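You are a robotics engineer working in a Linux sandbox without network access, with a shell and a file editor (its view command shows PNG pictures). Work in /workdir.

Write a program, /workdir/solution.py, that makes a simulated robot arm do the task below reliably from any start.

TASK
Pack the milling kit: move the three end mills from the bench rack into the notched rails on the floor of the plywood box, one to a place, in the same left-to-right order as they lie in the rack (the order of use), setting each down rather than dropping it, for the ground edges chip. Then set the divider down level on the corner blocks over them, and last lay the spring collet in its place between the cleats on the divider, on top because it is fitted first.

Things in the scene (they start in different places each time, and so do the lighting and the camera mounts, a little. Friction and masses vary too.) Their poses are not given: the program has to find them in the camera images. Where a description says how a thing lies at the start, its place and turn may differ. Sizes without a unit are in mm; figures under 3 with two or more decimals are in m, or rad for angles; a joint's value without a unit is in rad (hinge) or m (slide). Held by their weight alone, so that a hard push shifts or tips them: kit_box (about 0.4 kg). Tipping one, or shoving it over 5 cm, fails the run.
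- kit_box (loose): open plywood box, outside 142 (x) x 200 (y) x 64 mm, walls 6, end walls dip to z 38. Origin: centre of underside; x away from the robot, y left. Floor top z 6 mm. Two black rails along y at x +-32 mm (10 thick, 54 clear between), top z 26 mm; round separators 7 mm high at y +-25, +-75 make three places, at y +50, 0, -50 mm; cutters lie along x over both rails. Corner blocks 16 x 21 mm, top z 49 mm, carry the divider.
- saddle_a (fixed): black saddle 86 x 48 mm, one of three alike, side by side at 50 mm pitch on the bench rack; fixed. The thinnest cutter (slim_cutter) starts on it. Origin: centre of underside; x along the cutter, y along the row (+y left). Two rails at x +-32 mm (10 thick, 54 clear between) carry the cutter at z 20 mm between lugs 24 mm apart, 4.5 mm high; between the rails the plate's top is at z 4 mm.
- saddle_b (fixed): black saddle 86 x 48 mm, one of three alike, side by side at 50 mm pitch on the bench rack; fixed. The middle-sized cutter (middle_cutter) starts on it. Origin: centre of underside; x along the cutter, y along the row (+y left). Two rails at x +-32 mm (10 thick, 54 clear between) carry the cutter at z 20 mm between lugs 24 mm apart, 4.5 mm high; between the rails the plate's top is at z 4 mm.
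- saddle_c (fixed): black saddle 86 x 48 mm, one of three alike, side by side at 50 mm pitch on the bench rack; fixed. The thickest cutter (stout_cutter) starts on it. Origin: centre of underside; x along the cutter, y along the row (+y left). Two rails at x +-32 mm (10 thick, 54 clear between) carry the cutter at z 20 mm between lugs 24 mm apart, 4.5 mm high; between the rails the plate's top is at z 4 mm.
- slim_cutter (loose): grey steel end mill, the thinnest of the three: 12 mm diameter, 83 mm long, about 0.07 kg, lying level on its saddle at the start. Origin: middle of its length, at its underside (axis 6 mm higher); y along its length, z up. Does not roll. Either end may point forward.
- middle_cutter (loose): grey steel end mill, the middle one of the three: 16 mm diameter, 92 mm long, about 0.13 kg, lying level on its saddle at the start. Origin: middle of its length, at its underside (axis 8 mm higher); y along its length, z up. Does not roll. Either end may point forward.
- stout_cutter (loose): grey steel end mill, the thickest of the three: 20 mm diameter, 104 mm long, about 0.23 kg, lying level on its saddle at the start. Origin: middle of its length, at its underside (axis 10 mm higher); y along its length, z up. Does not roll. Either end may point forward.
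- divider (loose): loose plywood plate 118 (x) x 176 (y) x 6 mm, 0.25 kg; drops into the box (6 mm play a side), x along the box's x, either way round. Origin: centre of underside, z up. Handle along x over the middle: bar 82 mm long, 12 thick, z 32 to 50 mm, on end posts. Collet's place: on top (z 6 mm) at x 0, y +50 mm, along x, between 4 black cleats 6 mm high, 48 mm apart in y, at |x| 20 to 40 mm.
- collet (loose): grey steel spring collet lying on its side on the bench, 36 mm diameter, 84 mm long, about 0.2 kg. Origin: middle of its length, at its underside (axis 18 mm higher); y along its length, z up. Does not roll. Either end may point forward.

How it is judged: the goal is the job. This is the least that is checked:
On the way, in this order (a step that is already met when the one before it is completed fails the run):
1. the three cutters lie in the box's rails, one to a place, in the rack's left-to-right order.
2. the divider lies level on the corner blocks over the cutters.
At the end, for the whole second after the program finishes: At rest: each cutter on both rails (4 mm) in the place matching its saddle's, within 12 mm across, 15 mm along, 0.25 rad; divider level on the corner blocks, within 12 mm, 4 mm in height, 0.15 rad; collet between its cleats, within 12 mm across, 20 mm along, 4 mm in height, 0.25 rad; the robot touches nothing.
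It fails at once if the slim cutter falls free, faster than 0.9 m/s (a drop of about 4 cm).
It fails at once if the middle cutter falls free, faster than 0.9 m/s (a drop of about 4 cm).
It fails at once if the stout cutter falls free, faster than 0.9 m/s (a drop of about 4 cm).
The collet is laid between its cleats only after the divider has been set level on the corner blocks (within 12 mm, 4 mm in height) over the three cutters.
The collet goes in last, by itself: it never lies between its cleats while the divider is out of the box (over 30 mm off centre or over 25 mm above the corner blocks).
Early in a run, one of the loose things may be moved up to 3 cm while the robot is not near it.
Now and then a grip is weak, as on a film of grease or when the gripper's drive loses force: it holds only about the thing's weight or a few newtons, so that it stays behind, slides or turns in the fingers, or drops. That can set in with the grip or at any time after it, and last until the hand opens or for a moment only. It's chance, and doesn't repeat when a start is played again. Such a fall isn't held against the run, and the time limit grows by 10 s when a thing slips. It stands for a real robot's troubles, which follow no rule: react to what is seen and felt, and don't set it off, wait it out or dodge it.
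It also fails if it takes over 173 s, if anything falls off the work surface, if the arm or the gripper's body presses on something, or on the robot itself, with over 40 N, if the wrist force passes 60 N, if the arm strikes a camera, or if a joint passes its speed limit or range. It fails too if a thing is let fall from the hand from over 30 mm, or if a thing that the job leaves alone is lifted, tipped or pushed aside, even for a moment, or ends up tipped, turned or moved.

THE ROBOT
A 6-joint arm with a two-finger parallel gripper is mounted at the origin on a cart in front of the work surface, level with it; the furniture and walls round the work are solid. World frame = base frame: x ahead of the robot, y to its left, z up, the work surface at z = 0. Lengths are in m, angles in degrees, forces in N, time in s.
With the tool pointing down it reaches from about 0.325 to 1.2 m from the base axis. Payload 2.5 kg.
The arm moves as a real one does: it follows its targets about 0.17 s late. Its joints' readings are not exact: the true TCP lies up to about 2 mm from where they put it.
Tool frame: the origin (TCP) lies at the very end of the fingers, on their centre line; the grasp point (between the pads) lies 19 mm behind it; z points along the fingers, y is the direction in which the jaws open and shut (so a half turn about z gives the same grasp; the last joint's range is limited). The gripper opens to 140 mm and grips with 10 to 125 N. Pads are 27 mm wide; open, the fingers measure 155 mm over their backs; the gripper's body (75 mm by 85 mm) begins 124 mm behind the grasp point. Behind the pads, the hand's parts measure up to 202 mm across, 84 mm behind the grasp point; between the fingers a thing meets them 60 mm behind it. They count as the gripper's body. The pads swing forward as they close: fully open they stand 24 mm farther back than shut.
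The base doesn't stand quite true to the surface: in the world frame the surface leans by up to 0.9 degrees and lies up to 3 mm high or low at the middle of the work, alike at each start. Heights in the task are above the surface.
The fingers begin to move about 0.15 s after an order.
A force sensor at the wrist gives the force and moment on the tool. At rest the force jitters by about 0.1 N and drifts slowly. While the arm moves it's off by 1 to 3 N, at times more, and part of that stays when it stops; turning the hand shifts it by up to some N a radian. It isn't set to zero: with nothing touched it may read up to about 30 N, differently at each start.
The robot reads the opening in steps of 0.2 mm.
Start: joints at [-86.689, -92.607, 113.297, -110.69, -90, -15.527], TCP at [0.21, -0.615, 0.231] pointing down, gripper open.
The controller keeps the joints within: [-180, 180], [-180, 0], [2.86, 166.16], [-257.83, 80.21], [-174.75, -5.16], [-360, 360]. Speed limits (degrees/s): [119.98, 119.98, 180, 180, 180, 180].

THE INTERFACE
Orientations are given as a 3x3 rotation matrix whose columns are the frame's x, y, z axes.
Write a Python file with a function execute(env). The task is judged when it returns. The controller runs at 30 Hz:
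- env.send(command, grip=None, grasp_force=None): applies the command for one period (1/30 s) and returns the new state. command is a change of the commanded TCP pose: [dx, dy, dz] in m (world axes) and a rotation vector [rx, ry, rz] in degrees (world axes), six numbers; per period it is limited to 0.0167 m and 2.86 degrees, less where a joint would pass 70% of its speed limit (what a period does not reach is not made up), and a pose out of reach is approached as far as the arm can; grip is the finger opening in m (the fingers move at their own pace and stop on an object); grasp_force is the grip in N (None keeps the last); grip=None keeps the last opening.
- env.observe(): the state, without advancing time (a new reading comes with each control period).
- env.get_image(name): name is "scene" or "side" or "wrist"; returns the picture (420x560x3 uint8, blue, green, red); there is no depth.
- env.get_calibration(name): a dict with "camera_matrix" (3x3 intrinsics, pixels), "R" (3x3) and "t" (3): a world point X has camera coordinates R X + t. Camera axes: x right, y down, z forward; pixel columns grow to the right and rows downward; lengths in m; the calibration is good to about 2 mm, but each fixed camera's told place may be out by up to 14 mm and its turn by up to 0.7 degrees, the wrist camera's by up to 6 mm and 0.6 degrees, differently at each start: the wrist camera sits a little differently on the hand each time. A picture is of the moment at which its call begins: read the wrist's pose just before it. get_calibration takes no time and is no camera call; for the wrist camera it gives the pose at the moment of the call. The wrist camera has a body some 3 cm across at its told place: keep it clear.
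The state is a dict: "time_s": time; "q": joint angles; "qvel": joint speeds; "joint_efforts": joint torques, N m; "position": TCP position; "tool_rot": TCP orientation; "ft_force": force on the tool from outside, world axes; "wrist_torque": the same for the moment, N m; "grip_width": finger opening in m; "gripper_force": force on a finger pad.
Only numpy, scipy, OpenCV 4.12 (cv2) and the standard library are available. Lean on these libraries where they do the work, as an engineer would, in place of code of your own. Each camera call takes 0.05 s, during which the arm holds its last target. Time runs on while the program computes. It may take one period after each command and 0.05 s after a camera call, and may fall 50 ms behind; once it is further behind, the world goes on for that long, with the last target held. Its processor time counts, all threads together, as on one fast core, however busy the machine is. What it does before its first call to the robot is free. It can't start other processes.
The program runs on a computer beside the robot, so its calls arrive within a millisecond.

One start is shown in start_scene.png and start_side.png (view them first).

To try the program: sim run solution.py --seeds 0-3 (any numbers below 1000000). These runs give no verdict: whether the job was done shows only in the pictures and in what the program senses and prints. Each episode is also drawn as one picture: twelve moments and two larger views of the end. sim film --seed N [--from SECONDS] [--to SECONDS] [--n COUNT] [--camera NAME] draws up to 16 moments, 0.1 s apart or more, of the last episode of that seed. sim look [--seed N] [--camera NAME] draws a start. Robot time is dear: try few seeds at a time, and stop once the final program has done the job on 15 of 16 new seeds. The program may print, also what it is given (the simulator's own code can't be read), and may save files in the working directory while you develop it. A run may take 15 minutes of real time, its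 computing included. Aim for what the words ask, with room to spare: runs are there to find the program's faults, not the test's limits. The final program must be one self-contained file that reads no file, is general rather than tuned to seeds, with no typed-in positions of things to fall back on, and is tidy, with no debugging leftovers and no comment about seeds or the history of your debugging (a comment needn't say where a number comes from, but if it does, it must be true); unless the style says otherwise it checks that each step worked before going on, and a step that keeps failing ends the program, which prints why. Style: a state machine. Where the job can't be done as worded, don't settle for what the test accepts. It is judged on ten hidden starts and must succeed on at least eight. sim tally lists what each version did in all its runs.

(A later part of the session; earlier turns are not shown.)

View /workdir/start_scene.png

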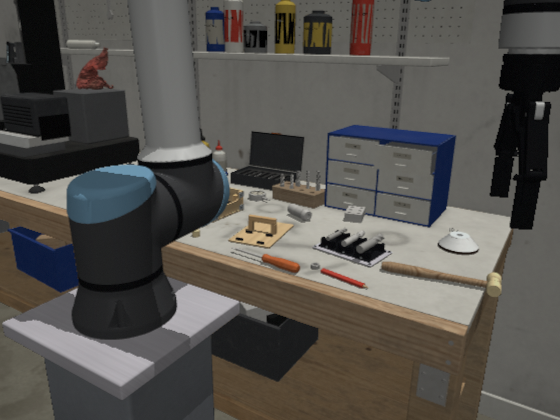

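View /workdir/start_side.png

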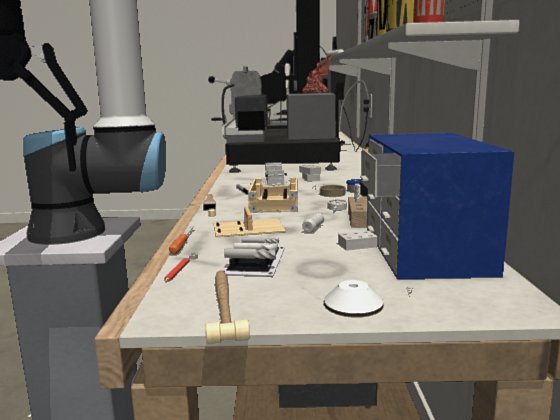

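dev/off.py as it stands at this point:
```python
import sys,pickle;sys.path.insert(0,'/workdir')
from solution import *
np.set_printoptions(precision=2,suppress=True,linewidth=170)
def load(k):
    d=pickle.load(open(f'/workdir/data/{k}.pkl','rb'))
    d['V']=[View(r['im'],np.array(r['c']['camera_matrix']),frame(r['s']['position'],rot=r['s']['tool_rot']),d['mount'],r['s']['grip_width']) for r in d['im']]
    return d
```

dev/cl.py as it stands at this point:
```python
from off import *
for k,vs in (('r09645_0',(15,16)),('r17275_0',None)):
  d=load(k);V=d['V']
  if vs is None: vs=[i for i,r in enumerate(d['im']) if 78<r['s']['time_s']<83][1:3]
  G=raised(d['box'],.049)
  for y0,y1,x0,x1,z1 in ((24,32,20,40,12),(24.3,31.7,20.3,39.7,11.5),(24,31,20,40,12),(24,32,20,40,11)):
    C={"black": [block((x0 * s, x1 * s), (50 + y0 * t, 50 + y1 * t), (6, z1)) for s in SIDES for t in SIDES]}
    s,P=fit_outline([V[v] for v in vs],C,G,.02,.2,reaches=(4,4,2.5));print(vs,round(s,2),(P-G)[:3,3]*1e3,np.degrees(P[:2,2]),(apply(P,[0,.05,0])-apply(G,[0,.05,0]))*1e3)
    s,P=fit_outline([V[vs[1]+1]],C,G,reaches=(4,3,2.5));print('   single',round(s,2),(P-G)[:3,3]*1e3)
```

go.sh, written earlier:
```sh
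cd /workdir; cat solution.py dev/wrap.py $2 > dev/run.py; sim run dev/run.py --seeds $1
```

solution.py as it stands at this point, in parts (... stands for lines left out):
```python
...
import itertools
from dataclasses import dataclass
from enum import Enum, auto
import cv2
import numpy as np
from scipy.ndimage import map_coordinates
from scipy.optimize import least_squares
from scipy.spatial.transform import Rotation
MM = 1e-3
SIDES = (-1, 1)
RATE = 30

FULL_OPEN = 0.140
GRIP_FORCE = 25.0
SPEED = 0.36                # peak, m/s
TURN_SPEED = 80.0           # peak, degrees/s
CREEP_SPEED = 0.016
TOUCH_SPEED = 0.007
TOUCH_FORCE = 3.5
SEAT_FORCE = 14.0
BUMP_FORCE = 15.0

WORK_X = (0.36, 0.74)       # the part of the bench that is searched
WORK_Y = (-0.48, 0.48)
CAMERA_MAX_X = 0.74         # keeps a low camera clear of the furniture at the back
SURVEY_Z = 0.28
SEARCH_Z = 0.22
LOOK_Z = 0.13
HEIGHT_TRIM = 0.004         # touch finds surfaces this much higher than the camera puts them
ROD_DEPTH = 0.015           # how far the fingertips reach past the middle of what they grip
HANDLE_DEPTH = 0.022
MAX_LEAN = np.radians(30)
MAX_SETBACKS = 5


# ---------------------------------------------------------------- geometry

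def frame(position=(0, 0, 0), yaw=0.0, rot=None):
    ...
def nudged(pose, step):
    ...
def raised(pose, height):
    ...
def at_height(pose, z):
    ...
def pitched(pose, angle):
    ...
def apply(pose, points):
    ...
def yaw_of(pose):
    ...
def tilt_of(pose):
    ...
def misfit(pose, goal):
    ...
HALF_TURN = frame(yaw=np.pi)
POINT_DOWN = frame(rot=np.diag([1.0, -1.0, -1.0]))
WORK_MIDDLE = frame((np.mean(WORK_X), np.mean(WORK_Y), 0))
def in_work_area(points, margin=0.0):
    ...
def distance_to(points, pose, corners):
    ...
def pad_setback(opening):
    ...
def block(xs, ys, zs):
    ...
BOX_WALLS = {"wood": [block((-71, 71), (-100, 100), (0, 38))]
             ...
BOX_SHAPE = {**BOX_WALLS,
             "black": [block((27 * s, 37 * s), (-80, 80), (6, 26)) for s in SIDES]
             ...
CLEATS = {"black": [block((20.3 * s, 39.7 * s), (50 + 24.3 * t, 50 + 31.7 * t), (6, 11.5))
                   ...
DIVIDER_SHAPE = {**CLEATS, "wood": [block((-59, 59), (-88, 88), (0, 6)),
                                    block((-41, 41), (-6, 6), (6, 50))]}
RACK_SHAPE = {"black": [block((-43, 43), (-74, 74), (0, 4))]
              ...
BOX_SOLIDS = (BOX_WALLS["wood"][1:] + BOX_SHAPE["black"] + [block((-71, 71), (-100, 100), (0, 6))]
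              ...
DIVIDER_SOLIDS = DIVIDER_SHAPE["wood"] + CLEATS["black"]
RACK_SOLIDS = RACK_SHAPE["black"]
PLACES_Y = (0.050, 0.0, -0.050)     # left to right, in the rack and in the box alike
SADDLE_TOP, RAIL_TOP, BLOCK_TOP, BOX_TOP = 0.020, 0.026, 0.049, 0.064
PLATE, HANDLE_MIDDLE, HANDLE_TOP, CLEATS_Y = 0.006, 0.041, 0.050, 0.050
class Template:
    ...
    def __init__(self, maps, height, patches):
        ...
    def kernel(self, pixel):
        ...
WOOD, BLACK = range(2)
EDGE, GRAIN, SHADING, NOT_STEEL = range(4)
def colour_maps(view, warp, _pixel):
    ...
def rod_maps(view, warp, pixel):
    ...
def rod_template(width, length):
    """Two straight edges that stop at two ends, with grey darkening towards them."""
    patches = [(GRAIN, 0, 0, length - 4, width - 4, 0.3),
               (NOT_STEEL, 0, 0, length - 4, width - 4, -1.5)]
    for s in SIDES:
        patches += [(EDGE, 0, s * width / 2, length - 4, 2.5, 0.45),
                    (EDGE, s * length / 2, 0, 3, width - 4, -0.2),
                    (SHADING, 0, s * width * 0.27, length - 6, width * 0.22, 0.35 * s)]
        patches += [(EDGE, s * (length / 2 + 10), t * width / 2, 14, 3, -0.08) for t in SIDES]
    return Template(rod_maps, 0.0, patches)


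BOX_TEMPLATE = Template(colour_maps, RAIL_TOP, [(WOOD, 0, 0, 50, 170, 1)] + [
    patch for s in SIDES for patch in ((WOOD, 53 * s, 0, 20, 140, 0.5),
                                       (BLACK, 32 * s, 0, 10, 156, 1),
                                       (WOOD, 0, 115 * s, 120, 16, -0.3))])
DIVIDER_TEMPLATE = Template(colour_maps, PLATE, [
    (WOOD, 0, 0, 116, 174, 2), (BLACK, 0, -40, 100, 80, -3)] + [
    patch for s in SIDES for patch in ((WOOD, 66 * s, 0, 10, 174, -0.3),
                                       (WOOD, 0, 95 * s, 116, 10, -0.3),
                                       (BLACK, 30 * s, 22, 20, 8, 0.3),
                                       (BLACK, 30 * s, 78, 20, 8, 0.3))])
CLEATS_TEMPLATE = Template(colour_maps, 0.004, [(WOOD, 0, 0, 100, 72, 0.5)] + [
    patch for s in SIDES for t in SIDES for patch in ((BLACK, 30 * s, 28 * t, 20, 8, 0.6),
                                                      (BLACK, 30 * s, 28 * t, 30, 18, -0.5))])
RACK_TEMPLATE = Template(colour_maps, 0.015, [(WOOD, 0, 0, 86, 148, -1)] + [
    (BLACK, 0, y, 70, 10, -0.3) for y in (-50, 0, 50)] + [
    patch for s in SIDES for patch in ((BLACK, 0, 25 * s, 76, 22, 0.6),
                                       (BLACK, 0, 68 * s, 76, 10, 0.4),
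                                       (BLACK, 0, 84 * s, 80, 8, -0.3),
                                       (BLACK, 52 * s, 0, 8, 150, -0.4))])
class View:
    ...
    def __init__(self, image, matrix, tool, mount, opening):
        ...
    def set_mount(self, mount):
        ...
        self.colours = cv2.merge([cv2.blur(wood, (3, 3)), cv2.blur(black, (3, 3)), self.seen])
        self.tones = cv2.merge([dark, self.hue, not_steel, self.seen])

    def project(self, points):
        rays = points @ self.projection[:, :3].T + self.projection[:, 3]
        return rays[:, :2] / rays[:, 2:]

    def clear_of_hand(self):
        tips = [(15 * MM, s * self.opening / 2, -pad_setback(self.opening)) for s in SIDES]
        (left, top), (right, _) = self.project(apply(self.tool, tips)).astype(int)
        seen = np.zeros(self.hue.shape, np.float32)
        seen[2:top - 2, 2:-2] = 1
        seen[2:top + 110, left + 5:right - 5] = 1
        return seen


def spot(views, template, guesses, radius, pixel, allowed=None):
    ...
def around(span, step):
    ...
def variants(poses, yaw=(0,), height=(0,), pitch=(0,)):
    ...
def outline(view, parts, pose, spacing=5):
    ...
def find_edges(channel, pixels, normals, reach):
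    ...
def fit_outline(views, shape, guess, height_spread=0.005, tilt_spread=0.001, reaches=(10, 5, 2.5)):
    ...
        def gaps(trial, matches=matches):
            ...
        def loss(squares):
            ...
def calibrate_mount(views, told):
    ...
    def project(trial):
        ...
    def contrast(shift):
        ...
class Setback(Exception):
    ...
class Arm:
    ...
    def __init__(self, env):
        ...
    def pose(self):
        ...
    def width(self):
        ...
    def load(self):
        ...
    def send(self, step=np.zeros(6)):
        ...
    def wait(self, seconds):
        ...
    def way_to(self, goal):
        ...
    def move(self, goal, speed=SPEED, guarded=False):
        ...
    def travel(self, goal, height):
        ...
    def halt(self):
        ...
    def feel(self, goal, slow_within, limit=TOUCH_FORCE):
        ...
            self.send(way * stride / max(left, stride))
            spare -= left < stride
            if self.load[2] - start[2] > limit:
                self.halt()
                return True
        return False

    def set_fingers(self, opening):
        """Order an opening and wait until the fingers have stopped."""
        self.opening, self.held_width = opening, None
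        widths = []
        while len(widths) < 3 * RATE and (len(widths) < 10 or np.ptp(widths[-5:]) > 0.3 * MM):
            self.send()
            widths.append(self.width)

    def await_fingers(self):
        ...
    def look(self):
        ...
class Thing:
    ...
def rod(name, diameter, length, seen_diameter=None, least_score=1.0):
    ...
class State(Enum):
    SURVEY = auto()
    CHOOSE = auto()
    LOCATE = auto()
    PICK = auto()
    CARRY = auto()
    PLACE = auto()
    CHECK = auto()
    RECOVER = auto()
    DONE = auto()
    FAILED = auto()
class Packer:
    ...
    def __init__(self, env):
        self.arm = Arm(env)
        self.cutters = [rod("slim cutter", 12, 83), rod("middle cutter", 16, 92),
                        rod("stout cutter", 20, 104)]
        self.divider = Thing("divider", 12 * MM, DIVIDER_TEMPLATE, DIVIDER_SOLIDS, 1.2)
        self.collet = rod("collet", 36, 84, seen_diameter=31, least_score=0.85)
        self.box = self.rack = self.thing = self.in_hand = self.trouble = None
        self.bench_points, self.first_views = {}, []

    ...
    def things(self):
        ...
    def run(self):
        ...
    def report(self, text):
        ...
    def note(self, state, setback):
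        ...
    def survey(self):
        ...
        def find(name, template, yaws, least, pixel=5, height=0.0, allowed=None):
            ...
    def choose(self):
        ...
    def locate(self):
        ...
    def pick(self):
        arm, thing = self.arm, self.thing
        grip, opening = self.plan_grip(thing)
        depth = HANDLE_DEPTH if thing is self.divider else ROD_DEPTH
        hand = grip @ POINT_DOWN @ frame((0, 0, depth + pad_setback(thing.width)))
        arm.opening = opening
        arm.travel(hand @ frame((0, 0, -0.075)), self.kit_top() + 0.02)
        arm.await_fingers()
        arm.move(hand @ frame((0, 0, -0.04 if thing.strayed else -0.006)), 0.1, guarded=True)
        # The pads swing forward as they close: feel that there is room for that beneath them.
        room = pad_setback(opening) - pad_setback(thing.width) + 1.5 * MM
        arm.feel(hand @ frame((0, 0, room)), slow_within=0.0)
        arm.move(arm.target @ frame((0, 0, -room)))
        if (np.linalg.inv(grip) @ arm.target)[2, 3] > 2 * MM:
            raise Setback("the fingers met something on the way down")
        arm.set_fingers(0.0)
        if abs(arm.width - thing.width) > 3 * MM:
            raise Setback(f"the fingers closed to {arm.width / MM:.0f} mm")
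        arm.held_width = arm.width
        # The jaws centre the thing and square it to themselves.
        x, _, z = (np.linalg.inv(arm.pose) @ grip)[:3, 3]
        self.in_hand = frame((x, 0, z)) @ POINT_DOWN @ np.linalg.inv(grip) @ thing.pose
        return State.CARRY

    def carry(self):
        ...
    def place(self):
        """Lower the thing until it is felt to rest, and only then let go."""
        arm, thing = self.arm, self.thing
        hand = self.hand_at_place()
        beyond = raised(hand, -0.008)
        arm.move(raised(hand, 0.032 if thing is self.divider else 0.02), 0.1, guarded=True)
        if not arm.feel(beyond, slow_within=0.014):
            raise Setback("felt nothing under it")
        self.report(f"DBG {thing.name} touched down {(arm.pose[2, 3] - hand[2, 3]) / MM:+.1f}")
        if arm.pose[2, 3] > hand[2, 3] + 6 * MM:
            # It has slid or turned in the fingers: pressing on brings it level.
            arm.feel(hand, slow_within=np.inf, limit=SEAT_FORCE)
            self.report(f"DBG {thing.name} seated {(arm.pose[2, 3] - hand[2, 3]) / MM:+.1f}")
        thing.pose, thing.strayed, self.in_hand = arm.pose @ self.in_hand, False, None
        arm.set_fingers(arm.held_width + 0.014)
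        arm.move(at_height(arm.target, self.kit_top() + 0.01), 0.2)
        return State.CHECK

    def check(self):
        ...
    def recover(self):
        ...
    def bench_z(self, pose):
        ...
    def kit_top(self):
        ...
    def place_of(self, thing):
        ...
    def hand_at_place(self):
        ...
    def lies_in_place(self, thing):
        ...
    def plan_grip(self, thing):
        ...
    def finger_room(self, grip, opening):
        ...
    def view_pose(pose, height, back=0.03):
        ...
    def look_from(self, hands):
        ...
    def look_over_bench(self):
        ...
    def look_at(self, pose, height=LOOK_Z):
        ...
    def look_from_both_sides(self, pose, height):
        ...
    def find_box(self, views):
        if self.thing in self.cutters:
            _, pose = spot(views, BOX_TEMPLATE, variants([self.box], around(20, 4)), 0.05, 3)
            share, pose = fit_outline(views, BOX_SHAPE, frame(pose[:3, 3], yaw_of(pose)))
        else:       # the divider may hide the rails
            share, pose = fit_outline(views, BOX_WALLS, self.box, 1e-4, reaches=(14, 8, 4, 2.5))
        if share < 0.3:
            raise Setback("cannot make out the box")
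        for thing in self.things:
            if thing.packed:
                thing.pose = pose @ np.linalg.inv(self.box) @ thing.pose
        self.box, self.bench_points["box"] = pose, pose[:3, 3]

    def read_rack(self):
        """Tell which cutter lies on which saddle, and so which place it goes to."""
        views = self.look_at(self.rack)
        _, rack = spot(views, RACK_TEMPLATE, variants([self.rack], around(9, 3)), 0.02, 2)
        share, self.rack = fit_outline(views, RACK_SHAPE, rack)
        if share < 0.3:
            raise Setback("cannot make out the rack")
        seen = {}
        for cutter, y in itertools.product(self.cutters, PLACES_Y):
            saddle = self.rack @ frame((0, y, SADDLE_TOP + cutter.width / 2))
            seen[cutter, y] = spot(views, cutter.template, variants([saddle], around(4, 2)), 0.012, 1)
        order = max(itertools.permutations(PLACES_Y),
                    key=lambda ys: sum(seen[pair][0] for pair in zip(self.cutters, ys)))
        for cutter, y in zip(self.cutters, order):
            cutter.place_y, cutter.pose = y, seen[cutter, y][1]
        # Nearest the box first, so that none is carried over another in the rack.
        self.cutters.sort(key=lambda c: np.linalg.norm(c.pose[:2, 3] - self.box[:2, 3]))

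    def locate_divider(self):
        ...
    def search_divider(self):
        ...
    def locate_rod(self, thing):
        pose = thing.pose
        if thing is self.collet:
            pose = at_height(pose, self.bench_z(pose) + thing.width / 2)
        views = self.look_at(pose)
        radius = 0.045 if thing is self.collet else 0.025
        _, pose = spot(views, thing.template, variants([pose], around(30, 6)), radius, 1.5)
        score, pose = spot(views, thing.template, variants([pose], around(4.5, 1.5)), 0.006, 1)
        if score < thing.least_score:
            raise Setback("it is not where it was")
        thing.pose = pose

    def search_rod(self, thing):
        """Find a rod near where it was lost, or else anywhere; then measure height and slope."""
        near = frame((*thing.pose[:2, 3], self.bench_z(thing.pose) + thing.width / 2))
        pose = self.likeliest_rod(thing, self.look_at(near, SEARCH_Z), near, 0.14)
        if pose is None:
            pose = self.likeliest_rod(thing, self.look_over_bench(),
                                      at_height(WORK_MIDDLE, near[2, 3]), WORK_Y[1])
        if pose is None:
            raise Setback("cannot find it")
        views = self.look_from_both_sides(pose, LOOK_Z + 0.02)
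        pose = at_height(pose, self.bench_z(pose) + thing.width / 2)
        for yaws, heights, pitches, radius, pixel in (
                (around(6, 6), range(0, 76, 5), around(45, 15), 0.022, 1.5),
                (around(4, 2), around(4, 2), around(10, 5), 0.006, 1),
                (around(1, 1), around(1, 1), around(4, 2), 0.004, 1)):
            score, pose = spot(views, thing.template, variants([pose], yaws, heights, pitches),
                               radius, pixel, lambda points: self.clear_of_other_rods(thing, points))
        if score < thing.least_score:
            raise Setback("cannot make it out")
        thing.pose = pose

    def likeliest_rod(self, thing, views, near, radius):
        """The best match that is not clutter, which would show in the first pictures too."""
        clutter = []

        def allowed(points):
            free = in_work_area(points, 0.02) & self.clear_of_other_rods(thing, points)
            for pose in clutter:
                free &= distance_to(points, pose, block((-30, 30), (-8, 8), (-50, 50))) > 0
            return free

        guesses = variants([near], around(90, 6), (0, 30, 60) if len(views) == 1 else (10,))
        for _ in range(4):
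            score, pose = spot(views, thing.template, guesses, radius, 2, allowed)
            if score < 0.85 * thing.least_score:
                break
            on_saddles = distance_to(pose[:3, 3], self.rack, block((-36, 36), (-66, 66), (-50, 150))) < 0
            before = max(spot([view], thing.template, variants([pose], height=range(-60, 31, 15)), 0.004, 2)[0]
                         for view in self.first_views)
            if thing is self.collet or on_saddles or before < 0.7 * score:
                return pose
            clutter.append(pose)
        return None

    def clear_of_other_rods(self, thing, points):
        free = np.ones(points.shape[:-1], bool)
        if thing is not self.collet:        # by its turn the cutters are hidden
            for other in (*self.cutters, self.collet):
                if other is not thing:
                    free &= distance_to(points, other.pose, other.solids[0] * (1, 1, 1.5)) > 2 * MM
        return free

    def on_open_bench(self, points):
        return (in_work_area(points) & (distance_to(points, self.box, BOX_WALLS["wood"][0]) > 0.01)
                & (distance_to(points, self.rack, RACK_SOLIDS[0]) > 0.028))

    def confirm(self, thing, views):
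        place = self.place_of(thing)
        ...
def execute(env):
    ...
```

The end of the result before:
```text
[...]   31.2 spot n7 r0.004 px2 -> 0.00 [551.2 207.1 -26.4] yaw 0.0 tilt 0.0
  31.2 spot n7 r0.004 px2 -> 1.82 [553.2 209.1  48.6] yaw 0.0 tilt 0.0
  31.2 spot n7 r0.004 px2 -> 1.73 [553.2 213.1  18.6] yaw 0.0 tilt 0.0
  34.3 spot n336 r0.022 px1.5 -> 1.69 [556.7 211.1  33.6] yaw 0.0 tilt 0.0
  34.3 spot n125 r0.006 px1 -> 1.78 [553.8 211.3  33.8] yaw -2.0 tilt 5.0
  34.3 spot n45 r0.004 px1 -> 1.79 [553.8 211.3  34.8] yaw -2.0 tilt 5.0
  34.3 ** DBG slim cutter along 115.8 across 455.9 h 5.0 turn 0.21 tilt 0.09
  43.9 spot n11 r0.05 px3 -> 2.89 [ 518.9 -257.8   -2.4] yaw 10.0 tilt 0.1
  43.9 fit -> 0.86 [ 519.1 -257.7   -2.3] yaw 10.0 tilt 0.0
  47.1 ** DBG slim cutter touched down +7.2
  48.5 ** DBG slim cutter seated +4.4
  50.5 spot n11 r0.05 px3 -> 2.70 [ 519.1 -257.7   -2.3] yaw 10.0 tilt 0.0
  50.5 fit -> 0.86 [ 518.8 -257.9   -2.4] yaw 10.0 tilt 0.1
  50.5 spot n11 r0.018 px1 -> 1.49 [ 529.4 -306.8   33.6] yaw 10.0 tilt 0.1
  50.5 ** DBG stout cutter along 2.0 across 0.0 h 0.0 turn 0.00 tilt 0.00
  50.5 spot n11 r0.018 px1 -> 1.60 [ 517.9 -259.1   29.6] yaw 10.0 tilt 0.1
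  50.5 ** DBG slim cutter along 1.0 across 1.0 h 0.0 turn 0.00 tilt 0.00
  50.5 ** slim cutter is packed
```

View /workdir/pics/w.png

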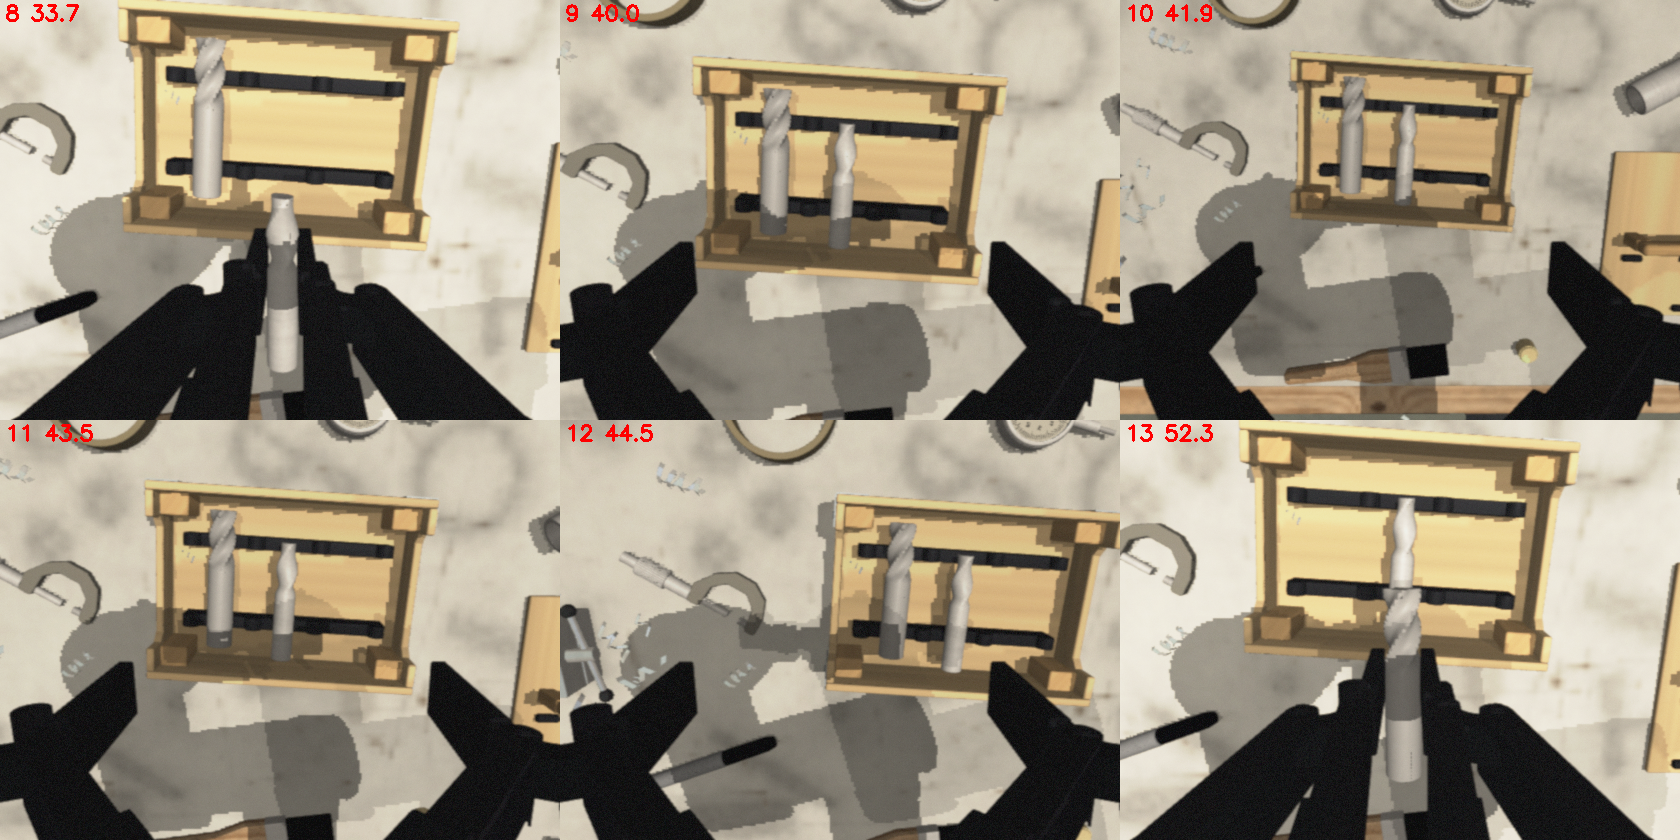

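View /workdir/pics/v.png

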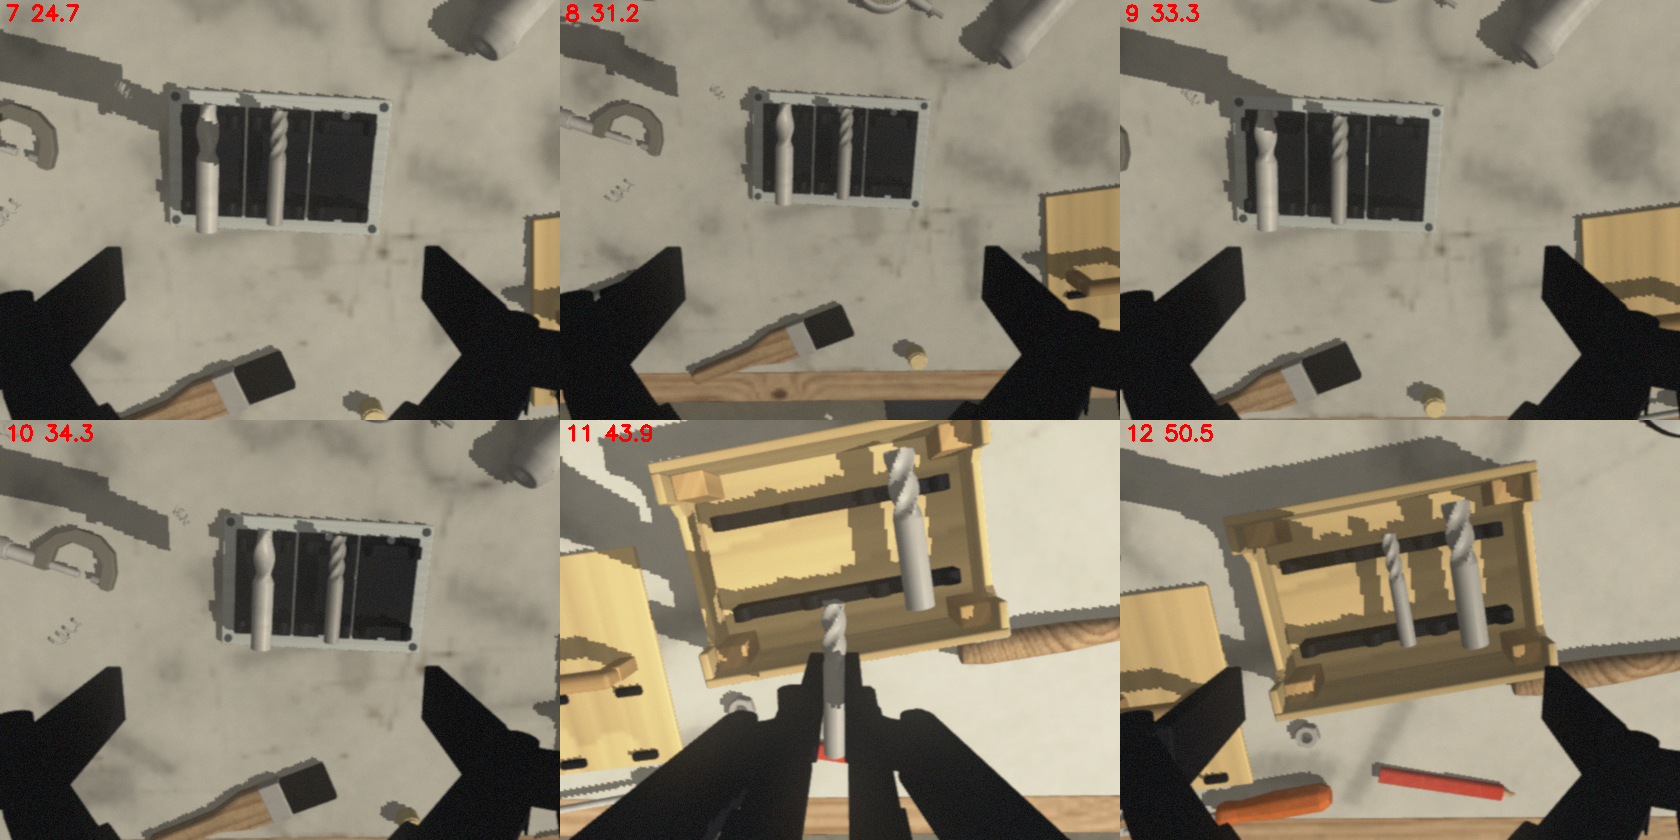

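```bash
cd /workdir; awk '$1>7 && $1<30' data/r25261_0.log | grep -v DBG; python3 - <<'E'
import pickle,cv2,numpy as np
a=pickle.load(open('data/r25261_0.pkl','rb'))['im'];b=pickle.load(open('data/r17495_0.pkl','rb'))['im']
i=[k for k,r in enumerate(b) if 58<r['s']['time_s']<60][0]
z=lambda im:cv2.resize(im[40:280,140:420],None,fx=2.5,fy=2.5,interpolation=cv2.INTER_CUBIC)
cv2.imwrite('pics/v.png',np.hstack([z(a[3]['im']),z(a[7]['im']),cv2.resize(b[i]['im'][:300,140:420],None,fx=2,fy=2)]))
E
```

View /workdir/pics/v.png

```text
   9.8 spot n7 r0.02 px2 -> 1.57 [ 557.  -266.6    0. ] yaw -8.0 tilt 0.0
   9.8 fit -> 0.82 [ 554.  -266.8    4. ] yaw -6.6 tilt 0.0
   9.8 spot n5 r0.012 px1 -> 1.31 [ 559.8 -216.1   30. ] yaw -4.6 tilt 0.0
   9.8 spot n5 r0.012 px1 -> 1.94 [ 555.8 -268.    30. ] yaw -6.6 tilt 0.0
   9.8 spot n5 r0.012 px1 -> 1.74 [ 542.1 -316.8   30. ] yaw -6.6 tilt 0.0
   9.8 spot n5 r0.012 px1 -> 1.58 [ 564.7 -217.9   32. ] yaw -8.6 tilt 0.0
   9.8 spot n5 r0.012 px1 -> 1.72 [ 552.  -266.6   32. ] yaw -6.6 tilt 0.0
   9.8 spot n5 r0.012 px1 -> 1.36 [ 546.1 -317.2   32. ] yaw -6.6 tilt 0.0
   9.8 spot n5 r0.012 px1 -> 1.54 [ 556.7 -216.7   34. ] yaw -8.6 tilt 0.0
   9.8 spot n5 r0.012 px1 -> 1.27 [ 554.  -266.8   34. ] yaw -6.6 tilt 0.0
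   9.8 spot n5 r0.012 px1 -> 0.74 [ 540.1 -317.8   34. ] yaw -4.6 tilt 0.0
  10.6 spot n11 r0.025 px1.5 -> 1.58 [ 558.2 -216.9   34. ] yaw -8.6 tilt 0.0
  10.6 spot n7 r0.006 px1 -> 1.57 [ 555.3 -216.5   34. ] yaw -7.1 tilt 0.0
  17.5 spot n11 r0.05 px3 -> 3.28 [588.8 251.3   0. ] yaw -4.0 tilt 0.0
  17.5 fit -> 0.80 [588.3 252.4  -1.1] yaw -3.8 tilt 0.0
  23.9 spot n11 r0.05 px3 -> 2.98 [588.3 252.4  -1.1] yaw -3.8 tilt 0.0
  23.9 fit -> 0.87 [588.2 252.1  -1.6] yaw -3.8 tilt 0.1
  23.9 spot n11 r0.018 px1 -> 1.79 [592.6 302.9  34.3] yaw -3.8 tilt 0.1
  23.9 ** stout cutter is packed
  26.6 spot n11 r0.025 px1.5 -> 1.73 [ 560.9 -267.6   32. ] yaw -6.6 tilt 0.0
  26.6 spot n7 r0.006 px1 -> 1.71 [ 560.9 -267.6   32. ] yaw -6.6 tilt 0.0
```

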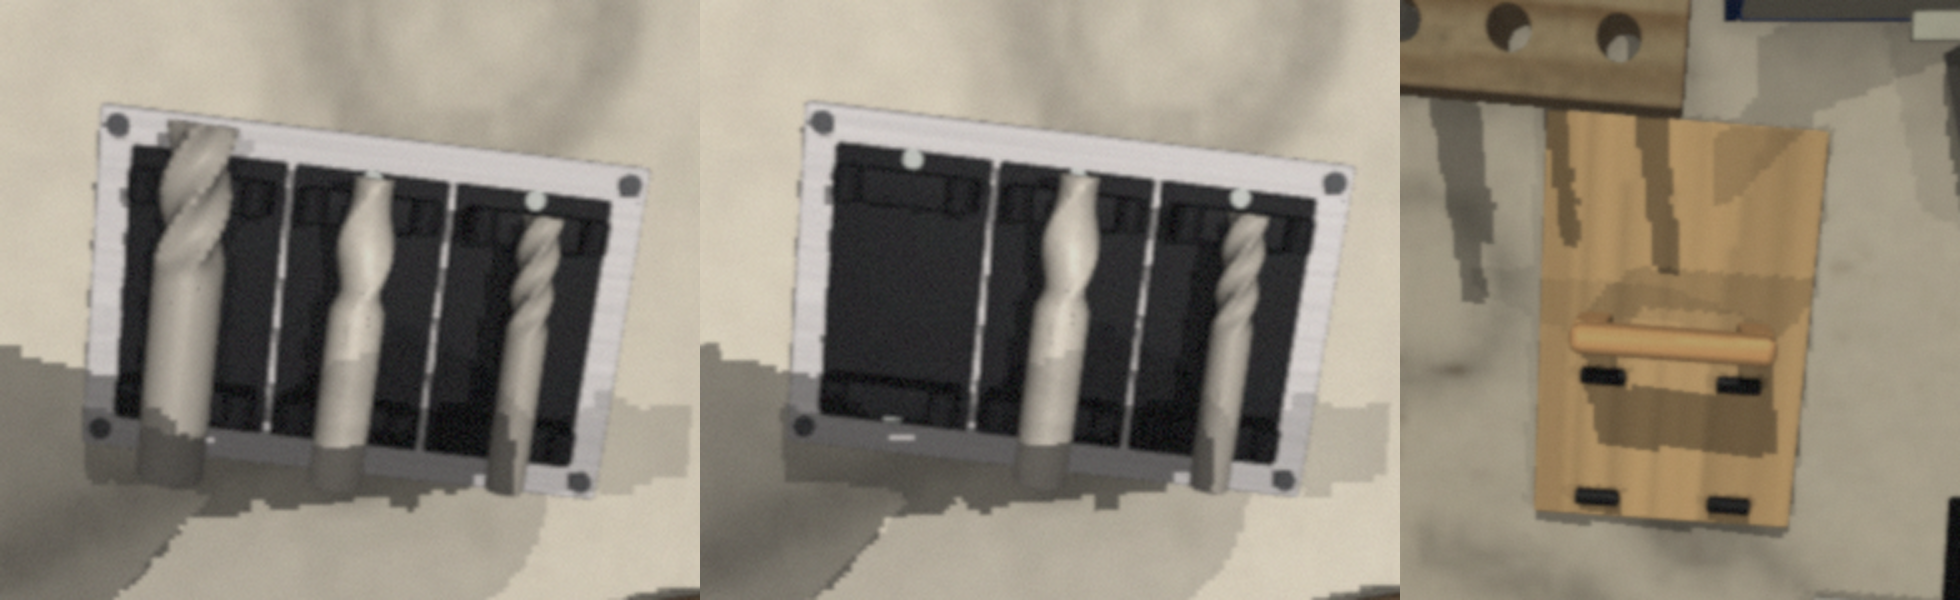

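```bash
cd /workdir; cat > dev/cl.py <<'E'
from off import *
import glob,os
def dark_map(view,warp,_):
    dark,_,_,seen=cv2.split(warp(view.tones));return cv2.merge([dark*seen,seen]),seen
def girth(d): return Template(dark_map,0,[(1,0,0,1,1,0)]+[(0,0,s*(d/2+k),60,2,k/1.2) for s in SIDES for k in (-1.2,1.2)])
D={'slim cutter':(12,83),'middle cutter':(16,92),'stout cutter':(20,104),'collet':(31,84)}
def held(d,L):
    t=rod_template(d,L);t.patches+=[(NOT_STEEL,s*(L/2+k),0,5,d*.4,-.5*np.sign(-k)) for s in SIDES for k in (3.5,-3.5)];return t
for f in sorted(glob.glob('/workdir/data/r*_0.pkl'),key=os.path.getmtime)[5:]:
    k=os.path.basename(f)[:-4];d=load(k);V=d['V'];rack=raised(d['rack'],-.004)
    M=np.array([[spot([V[3]],girth(w),variants([rack@frame((0,y,.02+w*MM/2))],around(4,2)),.005,1)[0] for y in PLACES_Y] for w in (12,16,20)])
    sc=sorted(sum(M[i,p[i]] for i in range(3)) for p in itertools.permutations(range(3)));print(k,M.ravel(),'margin %.2f'%(sc[-1]-sc[-2]))
    for i,r in enumerate(d['im']):
        if r['in_hand'] is None or r['thing'] not in D: continue
        v=V[i];v.seen[:]=1;v.tones[...,3]=1;T=v.tool@r['in_hand'];w,L=D[r['thing']];o=[]
        for t in (rod_template(w,L),held(w,L)):
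            s,P=spot([v],t,variants([T],height=(0,)),.018,1);o+=[s,(P-T)[0,3]*1e3]
        s,P=spot([v],t,variants([T],height=(-12,-8,-4,0),pitch=around(30,10)),.018,1);o+=[s,(P-T)[0,3]*1e3,(P-T)[2,3]*1e3,np.degrees(tilt_of(P))]
        # truth: next view
        box=raised(d['box'],-.004);n=V[i+1]
        if w<30:
            c=[(spot([n],t,[box@frame((0,y,.026+w*MM/2))],.018,1),y) for y in PLACES_Y];c=[(np.linalg.inv(box)@x[0][1])[0,3]*1e3 for x in c if x[0][0]>1]
        else: c=[]
        print('   ',r['thing'],np.array(o),np.array(c))
E
cd dev; python3 cl.py
```

```text
r22734_0 [0.79 0.99 1.42 0.87 1.46 0.78 1.28 0.82 0.68] margin 1.05
    slim cutter [ 1.47  1.    2.18  1.    2.33  0.98 -4.17 10.  ] [2.]
    middle cutter [ 1.53 -2.    2.13 -2.    2.39 -0.98 -3.83 10.01] [0. 5.]
    stout cutter [  1.3   -2.     1.3   -2.     1.44 -17.73 -15.12   9.98] [1. 4.]
    collet [ 1.63  1.    2.07  1.    2.13  1.   -4.    0.03] []
r18667_0 [0.94 1.53 1.19 1.04 1.08 1.58 1.29 1.02 1.11] margin 0.72
    middle cutter [ 1.3   3.    1.94  3.    2.35  3.94 -0.7  10.02] [3.]
    slim cutter [ 1.4   1.    2.01  2.    2.23  3.76 -5.37 20.01] [ 2. -4.]
    stout cutter [ 1.1   0.    1.46  0.    1.64  4.92 -0.87 10.02] [3. 7.]
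    collet [ 1.31  2.    1.78  2.    1.78  2.   -0.    0.01] []
r16981_0 [0.67 0.92 1.25 0.76 1.43 0.73 1.08 0.81 0.66] margin 0.94
    stout cutter [ 1.45 -2.    2.01 -2.    2.15  0.   -4.   10.02] [0.]
    middle cutter [ 1.63 -3.    2.36 -3.    2.72 -0.94 -7.66 20.01] [-9. -2.]
    slim cutter [  1.57  -1.     2.    -2.     2.1  -16.91  -6.16  20.  ] [-14.  -8.   0.]
    collet [ 1.5  -4.    1.98  1.    2.11  0.    0.   20.02] []
r13732_0 [0.82 1.22 0.87 1.08 0.81 0.96 0.69 0.78 1.1 ] margin 0.54
    stout cutter [ 1.29 -9.    1.69 -9.    1.87  3.94 -0.7  10.02] [3.]
    slim cutter [ 1.55  1.    1.73  4.    1.81  4.92 -4.87 10.01] [  0. -11.]
    middle cutter [  1.22 -14.     1.6  -14.     1.6  -17.    -4.     0.01] [ 2.  3. -6.]
    collet [ 1.2   1.    1.58  2.    1.69 -2.82  1.03 20.02] []
r12998_0 [1.09 0.72 1.55 1.59 0.89 0.87 0.9  1.27 0.77] margin 1.07
    middle cutter [ 1.41  0.    1.91  1.    2.1   1.88 -4.68 20.02] [0.]
    stout cutter [ 1.39 -1.    1.84  1.    2.01  2.82 -5.03 20.02] [-5.  1.]
    slim cutter [  1.17  -2.     1.23 -18.     1.34 -15.04  -5.47  19.99] [ -6. -13.   0.]
    collet [ 1.56 -7.    2.   -2.    2.18 -1.88  0.68 20.02] []
r25261_0 [0.8  1.06 1.51 0.91 1.57 0.85 1.44 0.84 0.78] margin 1.16
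    stout cutter [ 1.35  0.    1.74  3.    1.99  3.76 -5.37 20.02] [2.]
    middle cutter [  1.64 -14.     1.99 -12.     2.29 -12.21  -7.55  20.01] [  9. -12.]
Traceback (most recent call last):
  File "/workdir/dev/cl.py", line 20, in <module>
    box=raised(d['box'],-.004);n=V[i+1]
                                 ~^^^^^
IndexError: list index out of range
```

```bash
cd /workdir; cat > dev/cl.py <<'E'
from off import *
import glob,os,re,solution
D={'slim':(12,83),'middle':(16,92),'stout':(20,104)}
def onwood(d,L):
    t=rod_template(d,L);t.patches+=[(NOT_STEEL,s*(L/2+k),0,4,d*.4,.4*np.sign(k)) for s in SIDES for k in (3,-3)];return t
def t2(d,L):
    t=rod_template(d,L);t.patches+=[(GRAIN,s*(L/2+k),0,6,d*.9,-.1*np.sign(k)) for s in SIDES for k in (5,-5)];return t
E=[]
for f in sorted(glob.glob('/workdir/data/r*_0.pkl'),key=os.path.getmtime)[1:]:
    k=os.path.basename(f)[:-4];d=load(k);V=d['V'];ts=np.array([r['s']['time_s'] for r in d['im']])
    trim=.004 if d['box'][2,3]>-.0045 and k not in('r16330_0','r27500_0') else 0
    L=open(f[:-3]+'log').read().split('\n');last=None
    for l in L:
        m=re.match(r'\s*([\d.]+) spot n7 r0.006 px1 -> \S+ \[(.*)\] yaw (\S+)',l)
        if m: last=(np.argmin(abs(ts-float(m[1]))),frame(np.array(m[2].split(),float)*MM-[0,0,trim],np.radians(float(m[3]))))
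        if 'slipped' in l: last=None
        m=re.match(r'\s*([\d.]+) \*\* DBG (\w+) cutter touched',l)
        if m and last:
            i,T=last;last=None;w,Ln=D[m[2]];n=V[np.searchsorted(ts,float(m[1]))];box=raised(d['box'],-trim)
            ry=(np.linalg.inv(d['rack'])@T)[1,3];y=min(PLACES_Y,key=lambda a:abs(a-ry));pl=box@frame((0,y,.026+w*MM/2))
            a=[(np.linalg.inv(pl)@spot([n],t,[pl],.018,1)[1])[0,3] for t in (onwood(w,Ln),rod_template(w,Ln))];tr=T@frame((a[0],0,0))
            e=[(np.linalg.inv(tr)@spot(vs,t(w,Ln),variants([T],around(1.5,1.5)),.016,1)[1])[0,3]*1e3 for t in (rod_template,t2) for vs in ([V[i]],[V[i],V[3]],[V[i],V[3]]+V[:3])]
            E.append(e);print(k,m[2].ljust(6),'saddle off %5.1f'%((np.linalg.inv(d['rack'])@tr)[0,3]*1e3),'plain-wood %.0f'%((a[1]-a[0])*1e3),np.round(e))
E=np.array(E);print(E.mean(0),E.std(0),abs(E).max(0))
E
cd dev; python3 cl.py
```

```text
r16330_0 middle saddle off  -1.0 plain-wood 1 [ 0. -0.  0.  0. -0.  0.]
r16330_0 slim   saddle off   1.0 plain-wood 0 [-0. -0. -0. -0. -0. -0.]
r16330_0 stout  saddle off  -1.0 plain-wood 0 [-2. -1. -2. -2. -1. -1.]
r27500_0 middle saddle off  -4.5 plain-wood 1 [2. 3. 3. 2. 3. 3.]
r27500_0 stout  saddle off   0.0 plain-wood -1 [-2. -2.  2. -2. -1.  2.]
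r27500_0 slim   saddle off   2.1 plain-wood -0 [-0. -0.  1. -0. -0.  1.]
r09645_0 stout  saddle off   0.0 plain-wood -1 [ 1.  1. -1.  1.  1. -1.]
r09645_0 slim   saddle off  -3.5 plain-wood 0 [-2. -2. -1. -2. -1. -1.]
r09645_0 middle saddle off  -5.0 plain-wood 0 [-2. -1. -1. -1. -1. -1.]
r17275_0 slim   saddle off  -0.0 plain-wood 0 [2. 2. 1. 2. 2. 1.]
r17275_0 middle saddle off  -2.0 plain-wood 0 [ 3. -0.  1.  2. -0.  1.]
r22734_0 slim   saddle off  -1.0 plain-wood 0 [-2. -1. -1. -1. -1. -1.]
r22734_0 middle saddle off   2.0 plain-wood 0 [ 0. -3. -2. -3. -3. -2.]
r22734_0 stout  saddle off   1.5 plain-wood 0 [-1. -2. -2. -1. -1. -1.]
r18667_0 middle saddle off   2.5 plain-wood 1 [-3. -2.  1.  0.  0. -1.]
r18667_0 slim   saddle off   0.1 plain-wood 0 [-2. -2. -2. -2. -2. -2.]
r18667_0 stout  saddle off   2.0 plain-wood -1 [-3. -3. -3. -2. -3. -3.]
r16981_0 stout  saddle off  -2.0 plain-wood 0 [0. 0. 0. 0. 0. 1.]
r16981_0 middle saddle off   1.0 plain-wood 0 [2. 2. 2. 2. 2. 2.]
r16981_0 slim   saddle off  -6.0 plain-wood 0 [-0. -0.  1. -0. -0.  1.]
r13732_0 stout  saddle off   1.0 plain-wood -1 [-3. -2. -3. -2. -2. -2.]
r13732_0 middle saddle off  -3.0 plain-wood 0 [-2. -2. -2. -2. -2. -2.]
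r12998_0 middle saddle off   1.0 plain-wood 0 [0. 1. 1. 0. 1. 1.]
r12998_0 stout  saddle off   2.0 plain-wood -1 [-1. -1. -1. -1. -1. -1.]
r12998_0 slim   saddle off   1.0 plain-wood 0 [0. 0. 0. 0. 0. 0.]
r25261_0 stout  saddle off  -2.5 plain-wood 0 [-2. -2.  1. -2. -2.  1.]
r25261_0 middle saddle off  -6.0 plain-wood 0 [4. 4. 4. 0. 4. 4.]
r17495_0 stout  saddle off  -6.5 plain-wood -1 [1. 1. 1. 1. 1. 1.]
r17495_0 middle saddle off  -4.5 plain-wood 0 [ 1. -0.  1.  1.  1.  2.]
r17495_0 slim   saddle off   1.0 plain-wood 0 [1. 1. 1. 1. 1. 1.]
r33822_0 stout  saddle off  -1.0 plain-wood -1 [-2. -2. -2. -3. -2. -2.]
r33822_0 slim   saddle off   2.0 plain-wood 0 [-1.  0.  0. -1. -1. -1.]
r33822_0 middle saddle off   1.9 plain-wood 0 [-3. -4. -4. -3. -3. -3.]
[-0.49 -0.52 -0.19 -0.55 -0.33 -0.09] [1.81 1.76 1.78 1.5  1.64 1.67] [4.   4.03 4.03 3.   4.   3.98]
```

```bash
cd /workdir; python3 - <<'E'
s=open('solution.py').read()
def rep(a,b,n=1):
    global s
    assert s.count(a)>=1,a
    s=s.replace(a,b)
def cut(a,b,new):
    global s
    i=s.index(a);j=s.index(b,i);s=s[:i]+new+s[j:]
rep('''                    (SHADING, 0,''','''                    (GRAIN, s * (length / 2 - 5), 0, 6, width * 0.9, 0.1),
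                    (GRAIN, s * (length / 2 + 5), 0, 6, width * 0.9, -0.1),
                    (SHADING, 0,''')
rep('''BOX_TEMPLATE = ''','''def darkness_map(view, warp, _pixel):
    dark, _, _, seen = cv2.split(warp(view.tones))
    return (dark * seen)[..., None], seen


def girth_template(width):
    """A bright band of just this width on black."""
    return Template(darkness_map, 0.0, [(0, 0, s * (width / 2 + 1.2 * t), 60, 2, t)
                                        for s in SIDES for t in SIDES])


BOX_TEMPLATE = ''')
rep('''    def clear_of_hand(self):''','''    def hide(self, pose, corners):
        """Leave a convex solid out of any later search for a rod."""
        hull = cv2.convexHull(self.project(apply(pose, corners)).round().astype(np.int32))
        cv2.fillConvexPoly(self.tones, hull, (0, 0, 0, 0))

    def clear_of_hand(self):''')
rep('''CREEP_SPEED = 0.016
TOUCH_SPEED = 0.007
''','''CREEP_SPEED = 0.025         # where contact is unlikely
TOUCH_SPEED = 0.007         # where it is expected
''')
cut("    def feel(","    def set_fingers(",'''    def feel(self, goal, limit=TOUCH_FORCE, fastest=CREEP_SPEED):
        """Creep to the goal, ever slower, until something pushes up. Returns whether it did."""
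        self.wait(0.25)
        start, spare = self.load, 6
        while spare:
            way = self.way_to(goal)
            left = np.linalg.norm(way[:3])
            stride = np.clip(0.75 * left, TOUCH_SPEED, fastest) / RATE
            self.send(way * stride / max(left, stride))
            spare -= left < stride
            if self.load[2] - start[2] > limit:
                self.halt()
                return True
        return False

    def give_way(self, free_load):
        """Yield to a load that closing the fingers has built up."""
        for _ in range(RATE):
            excess = self.load - free_load
            if np.linalg.norm(excess) < 5.0:
                break
            self.send(np.r_[excess * 0.008 * MM, np.zeros(3)])

''')
cut("        arm.move(hand @ frame((0, 0, -0.04 if","        arm.held_width = arm.width",'''        if not thing.strayed:
            arm.move(hand @ frame((0, 0, -0.005)), 0.1, guarded=True)
        # The pads swing forward as they close: feel that there is room for that beneath them.
        room = pad_setback(opening) - pad_setback(thing.width) + 1.5 * MM
        arm.feel(hand @ frame((0, 0, room)))
        arm.move(arm.target @ frame((0, 0, -room)))
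        if (np.linalg.inv(grip) @ arm.target)[2, 3] > 2 * MM:
            raise Setback("the fingers met something on the way down")
        free_load = arm.load
        arm.set_fingers(0.0)
        if abs(arm.width + PAD_GIVE - thing.width) > 2 * MM:
            raise Setback(f"the fingers closed to {arm.width / MM:.0f} mm")
        arm.give_way(free_load)
''')
rep("arm.travel(hand @ frame((0, 0, -0.075)), self.kit_top() + 0.02)","arm.travel(hand @ frame((0, 0, -0.065)), self.kit_top() + 0.02)")
rep("MAX_LEAN =","PAD_GIVE = 0.0009           # a gripped thing reads this much thinner than it is\nMAX_LEAN =")
cut("        beyond = raised(hand, -0.008)","            raise Setback(\"felt nothing",'''        if not arm.feel(raised(hand, -0.008)):
''')
rep("arm.feel(hand, slow_within=np.inf, limit=SEAT_FORCE)","arm.feel(hand, SEAT_FORCE, TOUCH_SPEED)")
rep('''            seen[cutter, y] = spot(views, cutter.template, variants([saddle], around(4, 2)), 0.012, 1)
''','''            seen[cutter, y] = spot(views, girth_template(cutter.width / MM),
                                   variants([saddle], around(4, 2)), 0.006, 1)
''')
rep('''        views = self.look_at(self.rack)
''','''        views = self.look_at(self.rack)
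        self.rack_views = self.first_views + views
''')
rep("self.bench_points, self.first_views = {}, []","self.bench_points, self.first_views, self.rack_views = {}, [], []")
rep('''        thing.pose = pose

    def search_rod''','''        if thing is not self.collet:
            # A shadow can pass for a cutter's end in one picture, but not in all of them.
            _, pose = spot(2 * views + self.rack_views, thing.template, [pose], 0.014, 1,
                           lambda points: np.abs(apply(np.linalg.inv(pose), points)[..., 1]) < MM / 2)
        thing.pose = pose

    def search_rod''')
cut("        views = self.look_from_both_sides(pose, LOOK_Z + 0.02)","    def on_open_bench",'''        views = self.look_from_both_sides(pose, LOOK_Z + 0.02)
        self.hide_other_rods(thing, views)
        pose = at_height(pose, self.bench_z(pose) + thing.width / 2)
        for yaws, heights, pitches, radius, pixel in (
                (around(6, 6), range(0, 76, 5), around(45, 15), 0.022, 1.5),
                (around(4, 2), around(4, 2), around(10, 5), 0.006, 1),
                (around(1, 1), around(1, 1), around(4, 2), 0.004, 1)):
            guesses = variants([pose], yaws, heights, pitches)
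            score, pose = spot(views, thing.template, guesses, radius, pixel)
        if score < thing.least_score:
            raise Setback("cannot make it out")
        thing.pose = pose

    def likeliest_rod(self, thing, views, near, radius):
        """The best match that is not clutter, which would show in the first pictures too."""
        self.hide_other_rods(thing, views)
        guesses = variants([near], around(90, 6), (0, 30, 60) if len(views) == 1 else (10,))
        for _ in range(4):
            score, pose = spot(views, thing.template, guesses, radius, 2,
                               lambda points: in_work_area(points, 0.02))
            if score < 0.85 * thing.least_score:
                break
            on_saddles = (np.abs(apply(np.linalg.inv(self.rack), pose[:3, 3])[:2]) < (0.036, 0.066)).all()
            heights = variants([at_height(pose, near[2, 3])], height=(0, 10, 20))
            before = max(spot([view], thing.template, heights, 0.012, 2)[0] for view in self.first_views)
            if thing is self.collet or on_saddles or before < 0.7 * score:
                return pose
            for view in views:
                view.hide(pose, thing.solids[0])
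        return None

    def hide_other_rods(self, thing, views):
        if thing is not self.collet:        # by its turn the divider hides the cutters
            for view, other in itertools.product(views, (*self.cutters, self.collet)):
                if other is not thing:
                    view.hide(other.pose, other.solids[0])

''')
open('solution.py','w').write(s)
E
cat > dev/inj.py <<'E'

def hook(P,env):
    place=P.place;rng=np.random.default_rng(int(P.arm.load[0]*1000)%1000)
    todo=dict(FAULTS)
    def bad():
        t=P.thing;a=P.arm;k=t.name.split()[0]
        if k not in todo: return place()
        ref,x,y,yaw=todo.pop(k)
        if ref=='free':
            best=None
            for _ in range(400):
                T=frame((rng.uniform(.44,.64),rng.uniform(-.18,.18),0),np.radians(yaw));pts=apply(T,[(u,v,.005) for u in(-.05,0,.05) for v in (-.03,.03)])
                d=min(distance_to(pts,p,s).min() for p,ss in [(P.box,BOX_SOLIDS),(P.rack,RACK_SOLIDS)]+[(o.pose,o.solids) for o in P.things if o is not t] for s in ss)
                if best is None or d>best[0]: best=(d,T)
            T=best[1]
        else: T={'box':P.box,'rack':P.rack,'div':P.divider.pose}[ref]@frame((x*MM,y*MM,0),np.radians(yaw))
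        h=max([T@w@np.linalg.inv(P.in_hand) for w in (np.eye(4),HALF_TURN)],key=lambda w:w[0,0])
        a.travel(at_height(h,a.target[2,3]),a.target[2,3]);a.feel(raised(h,-.005),fastest=.02)
        t.pose=a.pose@P.in_hand;P.report(f'INJECT left at {np.round(t.pose[:3,3]*1e3)} yaw {np.degrees(yaw_of(t.pose)):.0f}')
        t.pose=frame((*rng.uniform(-.03,.03,2),.05))@t.pose;P.in_hand=None
        a.set_fingers(a.held_width+.012);raise Setback('injected')
    P.place=bad
E
inj(){ (cat dev/inj.py; echo "FAULTS=$2") > dev/h.py; bash dev/go.sh $1 dev/h.py | grep -v "h 0.0 turn\|drawn\|1 run"; }
inj 27 "{'slim':('free',0,0,55),'middle':('box',5,8,30)}"; inj 25 "{'stout':('div',0,-45,20),'divider':('box',14,20,10)}"
```

```text
seed 27: ran (119.61 s, 11.62 s of it while the program computed)
  peaks (forces smoothed over 0.04 s; joint_speed as a share of its limit): {'wrist_N': 52.73, 'joint_speed': 0.52}
  printed:
      24.0 s  DBG stout cutter touched down +3.7
      26.2 s  stout cutter is packed
      42.1 s  INJECT left at [594. 260.  45.] yaw 26
      42.4 s  PLACE middle cutter: injected
      47.2 s  DBG middle cutter along 1.1 across 9.7 h 5.0 turn 0.43 tilt 0.03
      61.1 s  DBG middle cutter touched down +3.1
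      63.2 s  middle cutter is packed
      82.9 s  INJECT left at [ 444. -175.   11.] yaw 55
      83.3 s  PLACE slim cutter: injected
      89.1 s  DBG slim cutter along 49.1 across 500.2 h 21.9 turn 1.53 tilt 0.00
      94.3 s  PICK slim cutter: the fingers met something on the way down
     101.0 s  LOCATE slim cutter: cannot make it out
     106.6 s  LOCATE slim cutter: cannot make it out
     112.1 s  LOCATE slim cutter: cannot make it out
     117.7 s  LOCATE slim cutter: cannot make it out
     117.7 s  giving up: LOCATE slim cutter: cannot make it out
    log r25261_1
seed 25: ran (162.27 s, 5.69 s of it while the program computed)
  peaks (forces smoothed over 0.04 s; joint_speed as a share of its limit): {'wrist_N': 45.41, 'joint_speed': 0.6}
  printed:
      26.8 s  INJECT left at [700. -11.  20.] yaw -76
      27.1 s  PLACE stout cutter: injected
      40.1 s  DBG stout cutter along 134.5 across 417.9 h 12.1 turn 1.29 tilt 0.00
      56.2 s  DBG stout cutter touched down +7.1
      57.1 s  DBG stout cutter seated +6.9
      59.3 s  stout cutter is packed
      75.3 s  DBG middle cutter touched down -0.1
      77.4 s  middle cutter is packed
      93.8 s  DBG slim cutter touched down +0.0
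      96.1 s  slim cutter is packed
     109.7 s  INJECT left at [595. 383.  62.] yaw 8
     110.1 s  PLACE divider: injected
     115.9 s  DBG divider along 13.0 across 21.2 h 13.9 turn 0.17 tilt 0.03
     122.9 s  CARRY divider: it slipped out of the fingers
     128.6 s  DBG divider along 13.7 across 22.8 h 14.2 turn 0.17 tilt 0.03
     141.6 s  DBG divider touched down +0.1
     143.4 s  DBG divider along 0.2 across 1.0 h 0.3 turn 0.00 tilt 0.00
     143.4 s  divider is packed
     158.9 s  DBG collet touched down +2.2
     160.9 s  collet is packed
     160.9 s  the kit is packed
    log r17495_1
```

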